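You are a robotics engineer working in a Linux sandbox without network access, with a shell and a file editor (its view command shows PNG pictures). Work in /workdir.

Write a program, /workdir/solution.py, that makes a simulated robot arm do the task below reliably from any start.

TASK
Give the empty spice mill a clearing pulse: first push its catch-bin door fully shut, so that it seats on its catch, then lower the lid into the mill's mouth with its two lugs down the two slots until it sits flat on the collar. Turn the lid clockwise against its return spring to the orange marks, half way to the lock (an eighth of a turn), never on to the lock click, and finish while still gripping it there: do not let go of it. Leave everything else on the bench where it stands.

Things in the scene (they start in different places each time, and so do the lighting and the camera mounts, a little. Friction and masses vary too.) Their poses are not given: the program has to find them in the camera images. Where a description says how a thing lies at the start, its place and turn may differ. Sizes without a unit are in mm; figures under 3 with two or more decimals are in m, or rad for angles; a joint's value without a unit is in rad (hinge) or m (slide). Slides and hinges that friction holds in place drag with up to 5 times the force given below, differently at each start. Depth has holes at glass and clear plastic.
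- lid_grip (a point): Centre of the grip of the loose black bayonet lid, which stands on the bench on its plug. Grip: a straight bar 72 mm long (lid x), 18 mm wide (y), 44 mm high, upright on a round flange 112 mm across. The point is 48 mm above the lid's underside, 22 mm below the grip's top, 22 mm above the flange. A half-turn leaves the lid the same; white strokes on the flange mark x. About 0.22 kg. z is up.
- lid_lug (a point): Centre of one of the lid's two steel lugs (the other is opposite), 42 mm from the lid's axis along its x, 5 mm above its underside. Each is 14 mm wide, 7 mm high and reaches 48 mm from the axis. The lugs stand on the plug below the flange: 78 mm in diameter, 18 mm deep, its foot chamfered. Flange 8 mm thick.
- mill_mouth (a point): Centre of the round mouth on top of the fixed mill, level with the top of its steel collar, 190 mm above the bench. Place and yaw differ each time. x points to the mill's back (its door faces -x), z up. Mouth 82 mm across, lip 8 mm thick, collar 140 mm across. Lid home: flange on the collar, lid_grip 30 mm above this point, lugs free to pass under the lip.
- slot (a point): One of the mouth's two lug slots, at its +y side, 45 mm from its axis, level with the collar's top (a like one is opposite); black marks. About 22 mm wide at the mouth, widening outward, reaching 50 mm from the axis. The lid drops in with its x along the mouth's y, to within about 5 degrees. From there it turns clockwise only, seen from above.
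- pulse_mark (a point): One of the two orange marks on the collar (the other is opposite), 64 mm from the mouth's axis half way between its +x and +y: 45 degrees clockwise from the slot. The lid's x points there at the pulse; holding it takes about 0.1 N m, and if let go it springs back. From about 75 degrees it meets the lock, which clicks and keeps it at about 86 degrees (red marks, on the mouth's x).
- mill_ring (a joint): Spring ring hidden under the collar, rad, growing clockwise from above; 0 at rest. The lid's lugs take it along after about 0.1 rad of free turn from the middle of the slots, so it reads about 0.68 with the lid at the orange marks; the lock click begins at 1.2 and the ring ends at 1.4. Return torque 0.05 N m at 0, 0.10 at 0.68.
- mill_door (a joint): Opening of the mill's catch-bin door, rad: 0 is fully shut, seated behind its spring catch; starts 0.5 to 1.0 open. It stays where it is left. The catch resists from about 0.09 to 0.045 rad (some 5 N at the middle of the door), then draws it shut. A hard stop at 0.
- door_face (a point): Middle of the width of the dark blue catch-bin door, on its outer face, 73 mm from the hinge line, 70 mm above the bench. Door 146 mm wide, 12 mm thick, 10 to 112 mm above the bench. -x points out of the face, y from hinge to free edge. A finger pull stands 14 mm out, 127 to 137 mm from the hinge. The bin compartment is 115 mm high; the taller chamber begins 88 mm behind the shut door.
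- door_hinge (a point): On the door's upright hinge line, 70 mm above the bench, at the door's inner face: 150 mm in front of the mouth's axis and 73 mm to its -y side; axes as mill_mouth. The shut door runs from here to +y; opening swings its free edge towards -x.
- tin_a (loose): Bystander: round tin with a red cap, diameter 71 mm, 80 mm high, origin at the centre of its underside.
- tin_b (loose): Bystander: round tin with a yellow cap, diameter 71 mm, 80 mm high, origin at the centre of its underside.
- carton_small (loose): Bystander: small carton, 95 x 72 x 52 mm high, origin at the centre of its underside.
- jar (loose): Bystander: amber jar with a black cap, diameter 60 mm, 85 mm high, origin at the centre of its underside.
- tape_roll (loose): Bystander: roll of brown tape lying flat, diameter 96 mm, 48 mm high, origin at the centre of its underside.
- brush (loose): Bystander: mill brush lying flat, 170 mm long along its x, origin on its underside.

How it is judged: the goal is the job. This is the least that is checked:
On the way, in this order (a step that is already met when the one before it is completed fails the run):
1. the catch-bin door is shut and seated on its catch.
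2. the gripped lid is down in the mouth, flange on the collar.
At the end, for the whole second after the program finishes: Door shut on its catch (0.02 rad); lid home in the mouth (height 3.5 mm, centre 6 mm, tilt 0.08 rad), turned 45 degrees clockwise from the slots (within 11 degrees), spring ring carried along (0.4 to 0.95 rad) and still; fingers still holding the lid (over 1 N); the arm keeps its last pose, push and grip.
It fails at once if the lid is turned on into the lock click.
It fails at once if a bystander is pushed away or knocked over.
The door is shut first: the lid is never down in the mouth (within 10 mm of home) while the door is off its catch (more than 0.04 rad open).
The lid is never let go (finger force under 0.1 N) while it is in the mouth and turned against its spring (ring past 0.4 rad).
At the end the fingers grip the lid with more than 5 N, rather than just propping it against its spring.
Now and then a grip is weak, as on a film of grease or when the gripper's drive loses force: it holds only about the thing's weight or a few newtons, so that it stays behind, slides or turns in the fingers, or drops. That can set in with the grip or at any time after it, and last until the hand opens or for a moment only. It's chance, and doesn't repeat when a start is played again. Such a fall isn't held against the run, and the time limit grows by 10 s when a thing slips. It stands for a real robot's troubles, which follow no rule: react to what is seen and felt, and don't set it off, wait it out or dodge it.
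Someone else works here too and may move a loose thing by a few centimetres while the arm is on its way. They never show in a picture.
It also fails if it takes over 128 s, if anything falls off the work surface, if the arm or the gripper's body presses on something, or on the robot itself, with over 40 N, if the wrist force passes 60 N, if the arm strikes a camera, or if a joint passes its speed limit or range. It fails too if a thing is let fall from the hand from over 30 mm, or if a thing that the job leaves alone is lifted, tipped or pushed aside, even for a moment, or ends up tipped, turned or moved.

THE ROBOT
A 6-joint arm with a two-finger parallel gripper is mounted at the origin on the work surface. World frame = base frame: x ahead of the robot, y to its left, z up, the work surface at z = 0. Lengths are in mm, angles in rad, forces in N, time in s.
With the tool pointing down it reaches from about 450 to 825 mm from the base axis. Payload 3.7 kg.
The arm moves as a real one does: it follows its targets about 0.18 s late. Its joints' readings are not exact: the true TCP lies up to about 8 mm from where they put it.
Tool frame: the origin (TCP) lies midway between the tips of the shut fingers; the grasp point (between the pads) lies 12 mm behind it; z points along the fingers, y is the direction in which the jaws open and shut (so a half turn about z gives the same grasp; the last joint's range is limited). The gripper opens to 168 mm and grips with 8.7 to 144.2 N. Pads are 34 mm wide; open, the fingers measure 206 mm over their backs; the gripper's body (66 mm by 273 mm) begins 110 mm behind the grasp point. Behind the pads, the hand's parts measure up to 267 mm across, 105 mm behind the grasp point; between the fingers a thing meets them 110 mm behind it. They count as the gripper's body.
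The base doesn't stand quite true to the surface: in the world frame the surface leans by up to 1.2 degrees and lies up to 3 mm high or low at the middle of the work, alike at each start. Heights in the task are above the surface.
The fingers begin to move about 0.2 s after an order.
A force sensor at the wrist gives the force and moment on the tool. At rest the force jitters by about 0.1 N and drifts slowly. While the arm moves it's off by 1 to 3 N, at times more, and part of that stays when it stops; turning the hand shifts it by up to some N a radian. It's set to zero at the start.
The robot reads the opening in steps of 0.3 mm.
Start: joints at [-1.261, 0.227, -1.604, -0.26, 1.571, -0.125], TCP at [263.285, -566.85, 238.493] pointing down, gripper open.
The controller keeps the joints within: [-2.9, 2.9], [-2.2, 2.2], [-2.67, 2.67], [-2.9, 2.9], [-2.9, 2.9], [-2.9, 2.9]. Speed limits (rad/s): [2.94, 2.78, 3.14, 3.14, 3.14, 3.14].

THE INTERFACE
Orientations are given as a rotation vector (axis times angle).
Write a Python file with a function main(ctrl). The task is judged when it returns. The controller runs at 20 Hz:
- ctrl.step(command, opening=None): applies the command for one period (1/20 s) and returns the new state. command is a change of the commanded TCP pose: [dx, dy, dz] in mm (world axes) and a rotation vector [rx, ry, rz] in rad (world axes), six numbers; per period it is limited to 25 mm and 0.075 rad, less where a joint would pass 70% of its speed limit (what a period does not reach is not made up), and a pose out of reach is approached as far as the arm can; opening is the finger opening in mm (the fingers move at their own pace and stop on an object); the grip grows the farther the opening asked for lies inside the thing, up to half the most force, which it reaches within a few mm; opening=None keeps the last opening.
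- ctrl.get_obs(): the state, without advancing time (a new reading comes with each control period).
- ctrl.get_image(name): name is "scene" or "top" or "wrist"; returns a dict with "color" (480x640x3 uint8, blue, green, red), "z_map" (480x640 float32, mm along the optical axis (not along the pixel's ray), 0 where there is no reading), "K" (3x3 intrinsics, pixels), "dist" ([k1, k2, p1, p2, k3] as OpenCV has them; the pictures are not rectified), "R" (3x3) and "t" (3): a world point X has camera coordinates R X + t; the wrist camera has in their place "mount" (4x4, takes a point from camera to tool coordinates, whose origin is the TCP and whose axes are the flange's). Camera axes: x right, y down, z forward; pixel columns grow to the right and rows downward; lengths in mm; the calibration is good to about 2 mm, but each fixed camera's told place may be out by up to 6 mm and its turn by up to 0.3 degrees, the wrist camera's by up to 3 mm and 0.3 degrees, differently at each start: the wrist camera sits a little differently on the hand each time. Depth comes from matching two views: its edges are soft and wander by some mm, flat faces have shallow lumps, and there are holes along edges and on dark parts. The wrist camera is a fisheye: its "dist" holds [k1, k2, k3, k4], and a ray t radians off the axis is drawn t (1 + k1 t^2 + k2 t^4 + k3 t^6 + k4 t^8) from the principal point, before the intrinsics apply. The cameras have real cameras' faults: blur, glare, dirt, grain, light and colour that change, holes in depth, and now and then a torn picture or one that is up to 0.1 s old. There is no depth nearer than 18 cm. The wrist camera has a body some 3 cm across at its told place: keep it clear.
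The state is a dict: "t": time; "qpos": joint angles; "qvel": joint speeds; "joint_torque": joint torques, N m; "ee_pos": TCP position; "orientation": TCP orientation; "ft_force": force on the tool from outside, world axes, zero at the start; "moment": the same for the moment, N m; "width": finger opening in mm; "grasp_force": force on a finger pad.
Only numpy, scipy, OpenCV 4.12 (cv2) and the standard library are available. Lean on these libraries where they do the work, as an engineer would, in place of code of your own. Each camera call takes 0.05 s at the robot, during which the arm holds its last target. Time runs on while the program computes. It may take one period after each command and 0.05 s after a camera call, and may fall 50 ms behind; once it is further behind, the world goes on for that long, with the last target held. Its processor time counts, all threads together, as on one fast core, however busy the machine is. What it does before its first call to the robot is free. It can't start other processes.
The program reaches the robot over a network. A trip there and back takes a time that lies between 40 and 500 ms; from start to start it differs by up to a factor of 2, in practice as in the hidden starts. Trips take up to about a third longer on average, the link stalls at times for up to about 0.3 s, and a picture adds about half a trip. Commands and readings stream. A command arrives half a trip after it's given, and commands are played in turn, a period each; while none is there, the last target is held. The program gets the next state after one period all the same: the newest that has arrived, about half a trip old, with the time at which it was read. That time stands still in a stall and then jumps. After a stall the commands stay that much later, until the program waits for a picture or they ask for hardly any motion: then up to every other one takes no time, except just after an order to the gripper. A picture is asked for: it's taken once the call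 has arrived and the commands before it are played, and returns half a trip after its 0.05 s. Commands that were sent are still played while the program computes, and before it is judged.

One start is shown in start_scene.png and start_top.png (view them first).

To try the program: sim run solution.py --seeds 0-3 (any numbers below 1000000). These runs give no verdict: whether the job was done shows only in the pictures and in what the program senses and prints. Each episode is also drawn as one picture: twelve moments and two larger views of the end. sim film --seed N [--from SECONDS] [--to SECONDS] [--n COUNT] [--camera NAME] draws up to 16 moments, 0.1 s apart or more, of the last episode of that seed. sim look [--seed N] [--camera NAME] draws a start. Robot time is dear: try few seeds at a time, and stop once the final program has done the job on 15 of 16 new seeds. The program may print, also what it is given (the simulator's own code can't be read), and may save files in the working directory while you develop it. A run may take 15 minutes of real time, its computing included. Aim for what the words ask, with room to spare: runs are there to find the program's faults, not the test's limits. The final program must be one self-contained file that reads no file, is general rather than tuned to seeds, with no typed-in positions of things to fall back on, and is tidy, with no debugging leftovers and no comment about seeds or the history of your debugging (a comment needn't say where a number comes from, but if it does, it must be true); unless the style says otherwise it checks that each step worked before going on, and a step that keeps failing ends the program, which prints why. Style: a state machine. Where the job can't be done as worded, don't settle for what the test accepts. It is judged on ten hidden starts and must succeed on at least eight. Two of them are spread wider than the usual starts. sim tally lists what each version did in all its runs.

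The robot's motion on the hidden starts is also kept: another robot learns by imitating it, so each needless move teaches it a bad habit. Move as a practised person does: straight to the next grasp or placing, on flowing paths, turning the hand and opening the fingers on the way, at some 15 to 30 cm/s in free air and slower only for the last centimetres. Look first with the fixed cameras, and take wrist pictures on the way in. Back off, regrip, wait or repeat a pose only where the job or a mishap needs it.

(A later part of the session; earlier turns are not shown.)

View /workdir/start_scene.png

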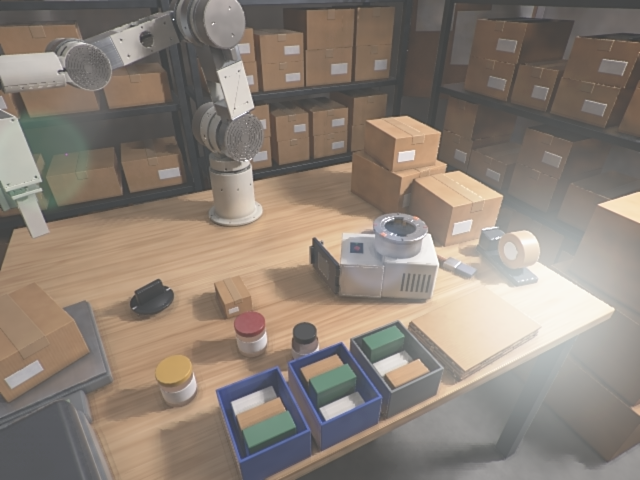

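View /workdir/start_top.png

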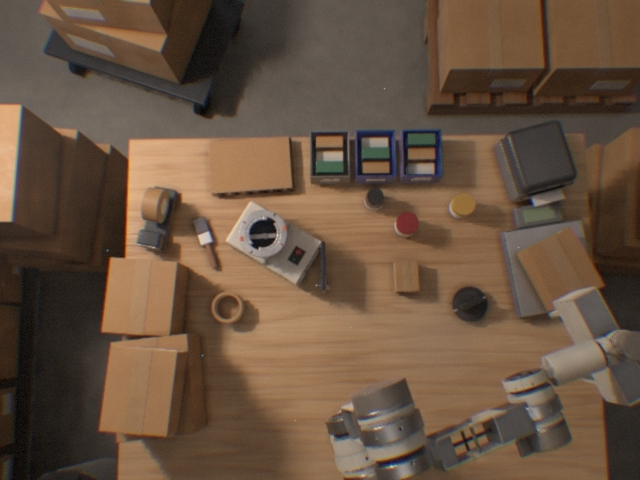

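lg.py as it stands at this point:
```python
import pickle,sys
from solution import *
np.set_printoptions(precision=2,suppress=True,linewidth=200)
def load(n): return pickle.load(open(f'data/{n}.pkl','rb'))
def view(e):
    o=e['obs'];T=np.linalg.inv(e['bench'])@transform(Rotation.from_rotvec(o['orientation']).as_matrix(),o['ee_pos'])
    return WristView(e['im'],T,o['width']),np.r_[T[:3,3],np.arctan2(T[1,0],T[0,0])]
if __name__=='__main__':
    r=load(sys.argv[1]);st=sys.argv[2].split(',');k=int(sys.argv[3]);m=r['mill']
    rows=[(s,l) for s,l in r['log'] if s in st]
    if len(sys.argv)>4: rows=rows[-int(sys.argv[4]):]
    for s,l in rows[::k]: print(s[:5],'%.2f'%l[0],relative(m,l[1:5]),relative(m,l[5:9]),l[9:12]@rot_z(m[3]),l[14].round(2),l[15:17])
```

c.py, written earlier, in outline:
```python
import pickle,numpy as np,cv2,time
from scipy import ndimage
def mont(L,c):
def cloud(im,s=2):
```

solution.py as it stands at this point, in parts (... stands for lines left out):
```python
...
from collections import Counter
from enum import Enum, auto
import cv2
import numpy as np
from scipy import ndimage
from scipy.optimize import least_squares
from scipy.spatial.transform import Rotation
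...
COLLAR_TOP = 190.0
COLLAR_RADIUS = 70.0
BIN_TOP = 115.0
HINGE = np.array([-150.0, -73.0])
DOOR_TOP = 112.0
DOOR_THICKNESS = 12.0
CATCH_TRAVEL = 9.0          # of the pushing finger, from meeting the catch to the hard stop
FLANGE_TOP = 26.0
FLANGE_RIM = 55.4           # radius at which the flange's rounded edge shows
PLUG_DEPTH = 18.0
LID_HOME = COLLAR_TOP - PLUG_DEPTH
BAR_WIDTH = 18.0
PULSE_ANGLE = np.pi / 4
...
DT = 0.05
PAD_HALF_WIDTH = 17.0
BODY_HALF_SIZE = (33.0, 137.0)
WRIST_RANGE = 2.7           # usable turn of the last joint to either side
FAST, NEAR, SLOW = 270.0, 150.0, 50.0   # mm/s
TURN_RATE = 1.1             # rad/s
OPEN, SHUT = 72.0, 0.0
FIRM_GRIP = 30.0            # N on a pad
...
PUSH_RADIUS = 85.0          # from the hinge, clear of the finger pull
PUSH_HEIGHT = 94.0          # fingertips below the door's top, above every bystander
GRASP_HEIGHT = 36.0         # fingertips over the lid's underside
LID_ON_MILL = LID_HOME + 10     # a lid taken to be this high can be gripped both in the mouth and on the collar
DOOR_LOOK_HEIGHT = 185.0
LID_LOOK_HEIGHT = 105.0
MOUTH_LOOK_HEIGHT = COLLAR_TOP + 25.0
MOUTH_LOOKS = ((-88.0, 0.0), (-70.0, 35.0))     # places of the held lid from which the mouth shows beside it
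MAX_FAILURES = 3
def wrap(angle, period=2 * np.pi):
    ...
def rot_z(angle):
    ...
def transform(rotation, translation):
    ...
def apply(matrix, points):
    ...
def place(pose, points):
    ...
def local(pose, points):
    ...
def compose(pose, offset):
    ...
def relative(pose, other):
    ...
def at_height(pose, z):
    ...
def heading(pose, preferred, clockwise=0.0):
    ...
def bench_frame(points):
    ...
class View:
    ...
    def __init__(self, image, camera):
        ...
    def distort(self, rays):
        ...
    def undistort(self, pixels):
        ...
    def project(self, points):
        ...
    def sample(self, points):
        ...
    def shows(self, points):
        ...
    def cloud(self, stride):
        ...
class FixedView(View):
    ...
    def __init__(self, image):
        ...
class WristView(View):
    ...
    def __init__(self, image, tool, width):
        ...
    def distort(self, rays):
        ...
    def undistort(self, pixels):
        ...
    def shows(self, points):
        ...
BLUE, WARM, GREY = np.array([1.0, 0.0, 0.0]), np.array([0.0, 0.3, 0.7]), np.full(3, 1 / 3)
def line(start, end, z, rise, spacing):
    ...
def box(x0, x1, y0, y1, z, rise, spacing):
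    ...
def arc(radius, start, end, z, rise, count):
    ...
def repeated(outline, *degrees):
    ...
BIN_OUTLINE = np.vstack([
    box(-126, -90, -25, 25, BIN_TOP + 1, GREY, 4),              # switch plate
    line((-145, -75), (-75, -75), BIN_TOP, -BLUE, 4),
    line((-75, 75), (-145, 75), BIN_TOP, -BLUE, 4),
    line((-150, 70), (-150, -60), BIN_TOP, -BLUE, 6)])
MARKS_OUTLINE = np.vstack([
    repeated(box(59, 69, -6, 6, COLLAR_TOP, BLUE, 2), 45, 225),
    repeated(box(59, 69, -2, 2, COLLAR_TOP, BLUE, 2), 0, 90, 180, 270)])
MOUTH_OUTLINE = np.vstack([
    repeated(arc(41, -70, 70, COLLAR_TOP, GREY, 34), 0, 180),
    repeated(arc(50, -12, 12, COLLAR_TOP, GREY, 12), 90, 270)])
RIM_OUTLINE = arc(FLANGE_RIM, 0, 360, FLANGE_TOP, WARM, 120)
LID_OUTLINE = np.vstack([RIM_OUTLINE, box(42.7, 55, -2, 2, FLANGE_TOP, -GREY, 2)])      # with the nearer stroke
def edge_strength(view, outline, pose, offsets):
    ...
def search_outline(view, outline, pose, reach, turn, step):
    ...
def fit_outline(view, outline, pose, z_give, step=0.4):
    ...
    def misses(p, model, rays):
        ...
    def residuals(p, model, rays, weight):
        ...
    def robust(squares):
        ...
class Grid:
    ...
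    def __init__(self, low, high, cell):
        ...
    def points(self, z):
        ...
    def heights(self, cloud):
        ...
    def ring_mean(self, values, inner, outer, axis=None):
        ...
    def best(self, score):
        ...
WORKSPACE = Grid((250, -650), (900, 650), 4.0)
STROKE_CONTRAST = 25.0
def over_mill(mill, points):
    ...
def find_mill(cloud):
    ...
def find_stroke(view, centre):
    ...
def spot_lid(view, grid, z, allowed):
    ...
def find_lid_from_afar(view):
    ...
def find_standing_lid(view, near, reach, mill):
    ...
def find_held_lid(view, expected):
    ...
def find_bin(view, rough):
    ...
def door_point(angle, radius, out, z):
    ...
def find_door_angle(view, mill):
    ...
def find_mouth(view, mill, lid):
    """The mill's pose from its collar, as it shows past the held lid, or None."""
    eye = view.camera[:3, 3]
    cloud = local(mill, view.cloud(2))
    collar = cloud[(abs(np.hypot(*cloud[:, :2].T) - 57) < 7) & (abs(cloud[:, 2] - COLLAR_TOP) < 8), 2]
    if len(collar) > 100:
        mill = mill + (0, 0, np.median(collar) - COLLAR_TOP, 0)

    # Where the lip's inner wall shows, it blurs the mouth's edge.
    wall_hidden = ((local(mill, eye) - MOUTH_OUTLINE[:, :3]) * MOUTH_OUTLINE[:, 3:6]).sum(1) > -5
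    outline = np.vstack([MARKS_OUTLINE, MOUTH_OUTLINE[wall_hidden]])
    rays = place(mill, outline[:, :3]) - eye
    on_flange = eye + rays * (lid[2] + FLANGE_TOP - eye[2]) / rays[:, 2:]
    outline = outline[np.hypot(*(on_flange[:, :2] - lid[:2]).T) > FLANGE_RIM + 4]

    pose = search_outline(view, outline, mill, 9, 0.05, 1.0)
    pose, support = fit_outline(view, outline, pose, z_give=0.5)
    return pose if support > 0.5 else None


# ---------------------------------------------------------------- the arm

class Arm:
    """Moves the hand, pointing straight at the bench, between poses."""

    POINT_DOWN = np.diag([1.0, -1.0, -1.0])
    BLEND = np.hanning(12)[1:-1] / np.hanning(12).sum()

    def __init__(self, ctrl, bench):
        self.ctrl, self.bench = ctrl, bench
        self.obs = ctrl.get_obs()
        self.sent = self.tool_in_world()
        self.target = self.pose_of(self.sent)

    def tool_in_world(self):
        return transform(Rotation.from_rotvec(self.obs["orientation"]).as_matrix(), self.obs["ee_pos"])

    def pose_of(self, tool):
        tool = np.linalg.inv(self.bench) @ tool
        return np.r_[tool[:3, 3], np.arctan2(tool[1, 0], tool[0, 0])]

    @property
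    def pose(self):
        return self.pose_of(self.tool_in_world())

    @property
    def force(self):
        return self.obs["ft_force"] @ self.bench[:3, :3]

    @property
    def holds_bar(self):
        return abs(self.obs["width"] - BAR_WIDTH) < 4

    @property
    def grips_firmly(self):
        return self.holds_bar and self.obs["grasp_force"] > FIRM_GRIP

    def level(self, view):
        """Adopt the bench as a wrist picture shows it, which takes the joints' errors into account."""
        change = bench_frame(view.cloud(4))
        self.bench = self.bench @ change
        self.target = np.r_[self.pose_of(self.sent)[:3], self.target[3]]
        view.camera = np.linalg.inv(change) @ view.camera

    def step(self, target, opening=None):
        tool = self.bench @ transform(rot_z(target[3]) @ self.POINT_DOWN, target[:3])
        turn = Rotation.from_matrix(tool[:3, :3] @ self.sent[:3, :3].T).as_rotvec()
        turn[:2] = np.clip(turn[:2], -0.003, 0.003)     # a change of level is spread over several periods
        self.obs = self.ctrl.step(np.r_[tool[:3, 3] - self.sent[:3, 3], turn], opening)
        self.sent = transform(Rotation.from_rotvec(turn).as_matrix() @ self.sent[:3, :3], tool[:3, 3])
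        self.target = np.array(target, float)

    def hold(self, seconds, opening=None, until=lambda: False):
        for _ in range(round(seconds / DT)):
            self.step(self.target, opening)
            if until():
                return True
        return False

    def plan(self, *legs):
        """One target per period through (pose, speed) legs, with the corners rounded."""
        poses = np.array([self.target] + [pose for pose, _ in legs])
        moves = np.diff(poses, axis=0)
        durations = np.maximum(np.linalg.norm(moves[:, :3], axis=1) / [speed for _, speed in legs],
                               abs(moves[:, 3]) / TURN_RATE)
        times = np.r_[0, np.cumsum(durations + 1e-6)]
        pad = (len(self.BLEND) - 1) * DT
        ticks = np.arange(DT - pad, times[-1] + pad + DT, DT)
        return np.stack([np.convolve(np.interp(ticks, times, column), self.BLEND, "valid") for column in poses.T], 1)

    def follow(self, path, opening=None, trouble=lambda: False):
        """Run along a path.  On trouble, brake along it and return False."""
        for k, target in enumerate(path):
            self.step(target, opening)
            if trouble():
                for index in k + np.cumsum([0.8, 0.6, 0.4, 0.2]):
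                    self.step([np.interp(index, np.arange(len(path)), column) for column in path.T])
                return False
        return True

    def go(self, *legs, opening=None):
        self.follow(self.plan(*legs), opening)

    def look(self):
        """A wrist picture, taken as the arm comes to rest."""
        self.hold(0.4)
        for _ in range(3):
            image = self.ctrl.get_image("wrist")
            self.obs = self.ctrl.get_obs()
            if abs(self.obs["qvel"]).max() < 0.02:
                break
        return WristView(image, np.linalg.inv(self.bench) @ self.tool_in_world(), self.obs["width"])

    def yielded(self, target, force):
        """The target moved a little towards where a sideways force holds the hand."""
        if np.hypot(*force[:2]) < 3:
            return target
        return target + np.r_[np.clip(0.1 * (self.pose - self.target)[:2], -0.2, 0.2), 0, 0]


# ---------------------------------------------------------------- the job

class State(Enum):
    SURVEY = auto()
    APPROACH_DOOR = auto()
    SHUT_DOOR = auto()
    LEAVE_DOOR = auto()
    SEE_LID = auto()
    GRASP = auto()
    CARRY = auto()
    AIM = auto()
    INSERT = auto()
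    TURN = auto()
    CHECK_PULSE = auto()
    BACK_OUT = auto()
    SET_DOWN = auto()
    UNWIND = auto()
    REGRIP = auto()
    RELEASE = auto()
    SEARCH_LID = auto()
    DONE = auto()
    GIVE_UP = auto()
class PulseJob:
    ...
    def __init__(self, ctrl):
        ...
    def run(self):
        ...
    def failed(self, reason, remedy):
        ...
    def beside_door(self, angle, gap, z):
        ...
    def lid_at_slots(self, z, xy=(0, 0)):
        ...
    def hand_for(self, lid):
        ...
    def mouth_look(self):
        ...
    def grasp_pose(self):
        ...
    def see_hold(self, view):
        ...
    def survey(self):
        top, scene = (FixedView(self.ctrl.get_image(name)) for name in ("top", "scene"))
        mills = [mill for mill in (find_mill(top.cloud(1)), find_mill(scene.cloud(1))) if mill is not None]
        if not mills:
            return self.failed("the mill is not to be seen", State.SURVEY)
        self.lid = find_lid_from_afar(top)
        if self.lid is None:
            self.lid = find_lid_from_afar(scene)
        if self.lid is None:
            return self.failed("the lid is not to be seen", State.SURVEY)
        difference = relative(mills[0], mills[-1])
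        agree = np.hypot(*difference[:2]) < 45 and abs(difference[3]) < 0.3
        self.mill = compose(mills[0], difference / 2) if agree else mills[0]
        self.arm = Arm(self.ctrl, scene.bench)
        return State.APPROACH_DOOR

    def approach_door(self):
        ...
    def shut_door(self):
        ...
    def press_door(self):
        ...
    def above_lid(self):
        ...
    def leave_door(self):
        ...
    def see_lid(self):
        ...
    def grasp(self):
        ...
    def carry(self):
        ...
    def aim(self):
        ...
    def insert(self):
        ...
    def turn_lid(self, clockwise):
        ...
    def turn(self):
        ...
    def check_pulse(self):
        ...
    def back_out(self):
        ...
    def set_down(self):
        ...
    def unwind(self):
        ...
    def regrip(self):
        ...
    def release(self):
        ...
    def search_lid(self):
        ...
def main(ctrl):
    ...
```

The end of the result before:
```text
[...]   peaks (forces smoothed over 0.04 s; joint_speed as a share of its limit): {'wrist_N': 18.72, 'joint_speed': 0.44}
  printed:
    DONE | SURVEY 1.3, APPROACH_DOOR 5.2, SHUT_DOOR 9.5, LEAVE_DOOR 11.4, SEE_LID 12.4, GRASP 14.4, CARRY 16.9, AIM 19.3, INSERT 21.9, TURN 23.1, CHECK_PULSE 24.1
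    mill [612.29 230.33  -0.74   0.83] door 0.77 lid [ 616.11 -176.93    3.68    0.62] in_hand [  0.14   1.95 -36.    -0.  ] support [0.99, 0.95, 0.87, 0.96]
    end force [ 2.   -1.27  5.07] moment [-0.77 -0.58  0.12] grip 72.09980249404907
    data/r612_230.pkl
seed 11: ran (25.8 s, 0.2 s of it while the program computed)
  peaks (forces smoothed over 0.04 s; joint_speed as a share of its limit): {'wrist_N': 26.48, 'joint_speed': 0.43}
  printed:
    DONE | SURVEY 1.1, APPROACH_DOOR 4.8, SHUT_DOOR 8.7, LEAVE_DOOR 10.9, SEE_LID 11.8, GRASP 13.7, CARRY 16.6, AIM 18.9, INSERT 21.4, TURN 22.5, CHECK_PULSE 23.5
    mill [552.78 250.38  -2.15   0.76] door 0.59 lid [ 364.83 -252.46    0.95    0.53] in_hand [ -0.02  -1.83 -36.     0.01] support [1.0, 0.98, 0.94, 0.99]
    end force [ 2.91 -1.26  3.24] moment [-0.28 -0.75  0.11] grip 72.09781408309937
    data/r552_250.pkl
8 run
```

```bash
cd /workdir; python3 lg.py r611_251 CARRY,SET_DOWN 1 | head -60
sed -i 's/^        if j.arm:/        if j.arm and j.state.name in("DONE","GIVE_UP"):/' devtail.py
(cat solution.py devtail.py; echo "PulseJob.shut_door=lambda s: State.GIVE_UP") > door_only.py; sim run door_only.py --seeds 5 | grep data;  sim run door_only.py --seeds 9 | grep data
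```

```text
CARRY 14.22 [-407.26 -328.31   39.52   -1.1 ] [-407.28 -328.85   40.31   -1.1 ] [-0.51  1.28  5.15] 0.05 [17.81 72.06]
CARRY 14.27 [-407.26 -328.31   39.68   -1.1 ] [-407.29 -328.85   40.3    -1.1 ] [-0.57  1.09  5.18] 0.06 [17.81 72.06]
CARRY 14.32 [-407.26 -328.31   40.42   -1.1 ] [-407.29 -328.86   40.3    -1.1 ] [-0.68  1.63  6.14] 0.06 [17.81 72.06]
CARRY 14.33 [-407.26 -328.31   42.3    -1.1 ] [-407.29 -328.86   40.3    -1.1 ] [-0.82  1.66  6.09] 0.07 [17.81 72.07]
CARRY 14.38 [-407.26 -328.31   45.85   -1.1 ] [-407.29 -328.86   40.3    -1.1 ] [-0.97  1.64  6.02] 0.07 [17.81 72.06]
CARRY 14.43 [-407.26 -328.31   51.35   -1.1 ] [-407.29 -328.86   40.3    -1.1 ] [-0.91  1.76  6.29] 0.06 [17.81 72.06]
CARRY 14.54 [-407.26 -328.31   58.8    -1.1 ] [-407.29 -328.86   40.3    -1.1 ] [-0.94  1.72  6.28] 0.07 [17.81 72.06]
CARRY 14.59 [-407.26 -328.31   67.92   -1.1 ] [-407.29 -328.86   40.3    -1.1 ] [-1.    1.82  6.17] 0.06 [17.81 72.07]
CARRY 14.64 [-407.26 -328.31   78.18   -1.1 ] [-407.29 -328.86   40.3    -1.1 ] [-1.05  1.67  6.09] 0.06 [17.81 72.06]
CARRY 14.70 [-407.26 -328.31   89.02   -1.1 ] [-407.29 -328.86   40.29   -1.1 ] [-0.85  1.77  6.09] 0.06 [17.81 72.06]
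CARRY 14.75 [-407.26 -328.31  100.02   -1.1 ] [-407.29 -328.86   40.3    -1.1 ] [-0.98  1.64  6.16] 0.05 [17.81 72.06]
CARRY 14.81 [-407.26 -328.31  111.02   -1.1 ] [-407.29 -328.84   40.3    -1.1 ] [-0.56  0.71  5.45] -0.01 [17.81 72.05]
CARRY 14.86 [-407.16 -328.21  121.93   -1.1 ] [-407.37 -328.41   40.35   -1.1 ] [ 0.37 -1.78  0.06] 0.01 [17.81 72.05]
CARRY 14.91 [-406.66 -327.7   132.52   -1.1 ] [-407.6  -327.26   40.64   -1.1 ] [ 0.42 -0.54 -3.54] 0.01 [17.81 72.05]
CARRY 14.96 [-405.33 -326.34  142.4    -1.1 ] [-407.82 -326.07   42.25   -1.1 ] [ 0.28 -0.37 -5.15] 0.0 [17.81 72.05]
CARRY 15.02 [-402.74 -323.67  151.21   -1.1 ] [-407.89 -325.53   46.13   -1.1 ] [-0.02  0.12 -4.92] 0.01 [17.81 72.05]
CARRY 15.07 [-398.57 -319.4   158.71   -1.11] [-407.75 -325.81   53.75   -1.1 ] [ 0.05 -0.64 -4.3 ] -0.0 [17.81 72.05]
CARRY 15.11 [-392.79 -313.46  164.84   -1.12] [-407.57 -326.32   62.25   -1.1 ] [ 0.01 -0.29 -3.76] 0.0 [17.81 72.05]
CARRY 15.15 [-385.56 -306.05  169.77   -1.13] [-407.4  -326.74   70.3    -1.1 ] [ 0.44  0.14 -3.41] 0.0 [17.81 72.05]
CARRY 15.20 [-377.28 -297.56  173.8    -1.14] [-407.23 -327.14   78.97   -1.1 ] [ 0.61 -0.3  -3.8 ] 0.0 [17.81 72.05]
CARRY 15.26 [-368.4  -288.44  177.33   -1.15] [-407.03 -327.57   89.88   -1.1 ] [ 0.32 -1.11 -2.46] -0.0 [17.81 72.05]
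CARRY 15.31 [-359.3  -279.11  180.68   -1.17] [-406.82 -327.94  102.88   -1.09] [ 0.46 -1.38 -1.16] -0.0 [17.81 72.05]
CARRY 15.34 [-350.16 -269.74  183.99   -1.18] [-406.68 -328.07  113.95   -1.09] [ 1.   -1.36 -2.07] 0.01 [17.81 72.05]
CARRY 15.39 [-341.03 -260.37  187.31   -1.19] [-406.55 -327.98  121.16   -1.1 ] [ 0.24 -1.99 -1.49] 0.0 [17.81 72.05]
CARRY 15.47 [-331.89 -250.99  190.63   -1.21] [-405.96 -327.34  131.56   -1.1 ] [-0.67 -2.43 -1.02] 0.01 [17.81 72.05]
CARRY 15.52 [-322.76 -241.62  193.94   -1.22] [-403.31 -324.51  145.6    -1.1 ] [-1.27 -1.04 -0.52] 0.0 [17.81 72.05]
CARRY 15.56 [-313.63 -232.25  197.26   -1.23] [-399.95 -320.95  153.6    -1.11] [-1.72 -2.21 -1.  ] 0.0 [17.81 72.05]
CARRY 15.61 [-304.49 -222.88  200.58   -1.25] [-396.01 -317.06  159.57   -1.12] [-2.08 -1.65 -1.28] 0.0 [17.81 72.05]
CARRY 15.66 [-295.36 -213.51  203.89   -1.26] [-389.94 -311.37  166.01   -1.13] [-0.6  -1.67 -0.59] 0.0 [17.81 72.05]
CARRY 15.70 [-286.22 -204.14  207.21   -1.28] [-382.71 -304.21  171.22   -1.14] [-1.29 -1.82 -1.62] 0.0 [17.81 72.05]
CARRY 15.75 [-277.09 -194.77  210.53   -1.29] [-376.05 -297.34  174.82   -1.15] [-1.09 -1.14 -0.77] 0.0 [17.81 72.05]
CARRY 15.82 [-267.95 -185.4   213.85   -1.3 ] [-367.52 -288.56  178.64   -1.16] [-0.84  0.07 -2.02] 0.01 [17.81 40.61]
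CARRY 15.88 [-258.82 -176.03  217.16   -1.32] [-354.5  -275.36  183.85   -1.17] [-0.5  -0.41 -2.56] 0.01 [17.81 19.29]
CARRY 15.92 [-249.69 -166.66  220.48   -1.33] [-345.79 -266.41  187.08   -1.19] [ 0.37 -1.75 -1.29] 0.0 [17.81 17.77]
CARRY 15.97 [-242.38 -159.16  223.13   -1.34] [-338.42 -258.82  189.74   -1.2 ] [-0.12 -1.01 -2.38] -0.0 [17.81 17.52]
CARRY 15.98 [-236.9  -153.54  225.12   -1.35] [-329.43 -249.61  192.99   -1.21] [-0.01  0.1  -2.83] 0.0 [17.81 72.11]
CARRY 15.98 [-233.24 -149.79  226.45   -1.35] [-326.42 -246.5   194.07   -1.22] [-1.1  -0.82 -3.09] 0.0 [17.81 72.11]
SET_D 16.09 [-231.42 -147.91  227.11   -1.36] [-326.42 -246.5   194.07   -1.22] [-1.1  -0.82 -3.09] 0.0 [17.81 72.1 ]
SET_D 16.18 [-231.55 -148.05  227.11   -1.36] [-306.63 -226.32  201.32   -1.24] [-0.42 -0.66 -3.05] -0.0 [17.81 72.1 ]
SET_D 16.21 [-232.19 -148.71  227.11   -1.36] [-291.36 -210.75  206.92   -1.27] [-0.34  0.34 -2.69] -0.0 [17.81 72.1 ]
SET_D 16.24 [-233.81 -150.36  227.11   -1.35] [-285.26 -204.51  209.15   -1.28] [-0.45  1.13 -1.79] 0.0 [17.81 72.1 ]
SET_D 16.29 [-236.84 -153.48  227.11   -1.35] [-279.16 -198.27  211.37   -1.29] [-0.29  0.26 -1.48] 0.0 [17.81 72.1 ]
SET_D 16.32 [-241.55 -158.31  227.11   -1.34] [-270.01 -188.9   214.69   -1.3 ] [-0.76  0.26 -2.15] 0.0 [17.81 72.1 ]
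SET_D 16.34 [-247.94 -164.86  227.11   -1.33] [-265.48 -184.23  216.29   -1.31] [ 0.48 -0.63 -1.39] -0.0 [17.81 72.1 ]
SET_D 16.39 [-255.75 -172.87  227.11   -1.32] [-261.08 -179.56  217.74   -1.31] [ 1.09  0.34 -2.36] -0.01 [17.81 72.1 ]
SET_D 16.52 [-264.53 -181.89  227.11   -1.31] [-252.85 -170.6   220.31   -1.32] [ 1.55  1.21 -1.76] -0.01 [17.81 72.1 ]
SET_D 16.57 [-273.82 -191.42  227.11   -1.29] [-237.59 -154.65  225.65   -1.34] [ 1.98  1.47 -1.37] -0.0 [17.81 72.1 ]
SET_D 16.62 [-283.24 -201.08  227.11   -1.28] [-234.41 -151.38  226.82   -1.34] [ 1.78  1.   -1.52] -0.0 [17.81 72.1 ]
SET_D 16.65 [-292.67 -210.75  227.11   -1.27] [-233.01 -149.84  227.3    -1.35] [ 1.84  0.57 -1.77] -0.01 [17.81 72.1 ]
SET_D 16.70 [-302.09 -220.42  227.11   -1.25] [-232.94 -149.62  227.32   -1.35] [ 1.58  0.49 -2.4 ] -0.01 [17.81 72.1 ]
SET_D 16.75 [-311.51 -230.09  227.11   -1.24] [-233.67 -150.19  227.37   -1.35] [ 1.67  0.41 -2.12] -0.0 [17.81 72.1 ]
SET_D 16.80 [-320.94 -239.75  227.11   -1.22] [-235.54 -152.11  227.47   -1.35] [ 1.7   1.23 -2.14] -0.0 [17.81 72.1 ]
SET_D 16.85 [-330.36 -249.42  227.11   -1.21] [-238.79 -155.55  227.54   -1.34] [ 1.94  1.27 -1.29] -0.0 [17.81 72.1 ]
SET_D 16.92 [-339.78 -259.09  227.11   -1.2 ] [-243.51 -160.51  227.58   -1.34] [ 1.91  1.81 -1.59] -0.01 [17.81 72.1 ]
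SET_D 16.97 [-349.21 -268.75  227.11   -1.18] [-251.91 -169.28  227.6    -1.32] [ 1.81  0.33 -1.67] -0.01 [17.81 72.1 ]
SET_D 17.02 [-358.63 -278.42  227.11   -1.17] [-259.52 -177.2   227.65   -1.31] [ 1.05  0.75 -1.44] -0.0 [17.81 72.1 ]
SET_D 17.07 [-368.01 -288.04  227.06   -1.15] [-267.94 -185.95  227.69   -1.3 ] [ 2.14 -0.97 -1.72] 0.0 [17.81 72.1 ]
SET_D 17.09 [-377.12 -297.39  226.74   -1.14] [-276.98 -195.23  227.72   -1.29] [ 1.43 -0.47 -1.34] 0.0 [17.81 72.1 ]
SET_D 17.12 [-385.58 -306.07  225.71   -1.13] [-281.63 -199.97  227.71   -1.28] [ 0.72 -0.28 -2.1 ] 0.0 [17.81 72.1 ]
SET_D 17.18 [-392.9  -313.58  223.49   -1.12] [-287.88 -206.35  227.71   -1.27] [-0.68  0.14 -1.98] -0.0 [17.81 72.1 ]
    data/r603_278.pkl
    data/r609_234.pkl
Traceback (most recent call last):
  File "/workdir/lg.py", line 12, in <module>
    for s,l in rows[::k]: print(s[:5],'%.2f'%l[0],relative(m,l[1:5]),relative(m,l[5:9]),l[9:12]@rot_z(m[3]),l[14].round(2),l[15:17])
                          ~~~~~^^^^^^^^^^^^^^^^^^^^^^^^^^^^^^^^^^^^^^^^^^^^^^^^^^^^^^^^^^^^^^^^^^^^^^^^^^^^^^^^^^^^^^^^^^^^^^^^^^^^^
BrokenPipeError: [Errno 32] Broken pipe
```

```bash
cd /workdir; cat > t10.py <<'E'
from lg import *
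from c import mont
import glob
L=[]
for f in sorted(glob.glob('data/r*.pkl')):
    r=load(f[5:-4]);e=[e for e in r['ims'] if e['state']=='APPROACH_DOOR'][0]
    v,p=view(e);v.camera=np.linalg.inv(bench_frame(v.cloud(4)))@v.camera;m=find_bin(v,e['mill'])
    g=Grid((-310,-110),(-110,110),1.);im=np.clip(v.sample(place(m,g.points(112))),0,255).astype(np.uint8)
    c=local(m,v.cloud(1));c=c[(c[:,2]>95)&(c[:,2]<120)];d=im*0;i=np.rint(c[:,:2]-g.low).astype(int);ok=((i>=0)&(i<g.xy.shape[:2])).all(1);d[tuple(i[ok].T)]=255
    im=np.hstack([im,d]);cv2.putText(im,'%s %.2f'%(f[5:-4],find_door_angle(v,m)),(3,14),0,.5,(0,255,0));L.append(im)
cv2.imwrite('a.png',mont(L,4))
E
python3 t10.py
```

View /workdir/a.png

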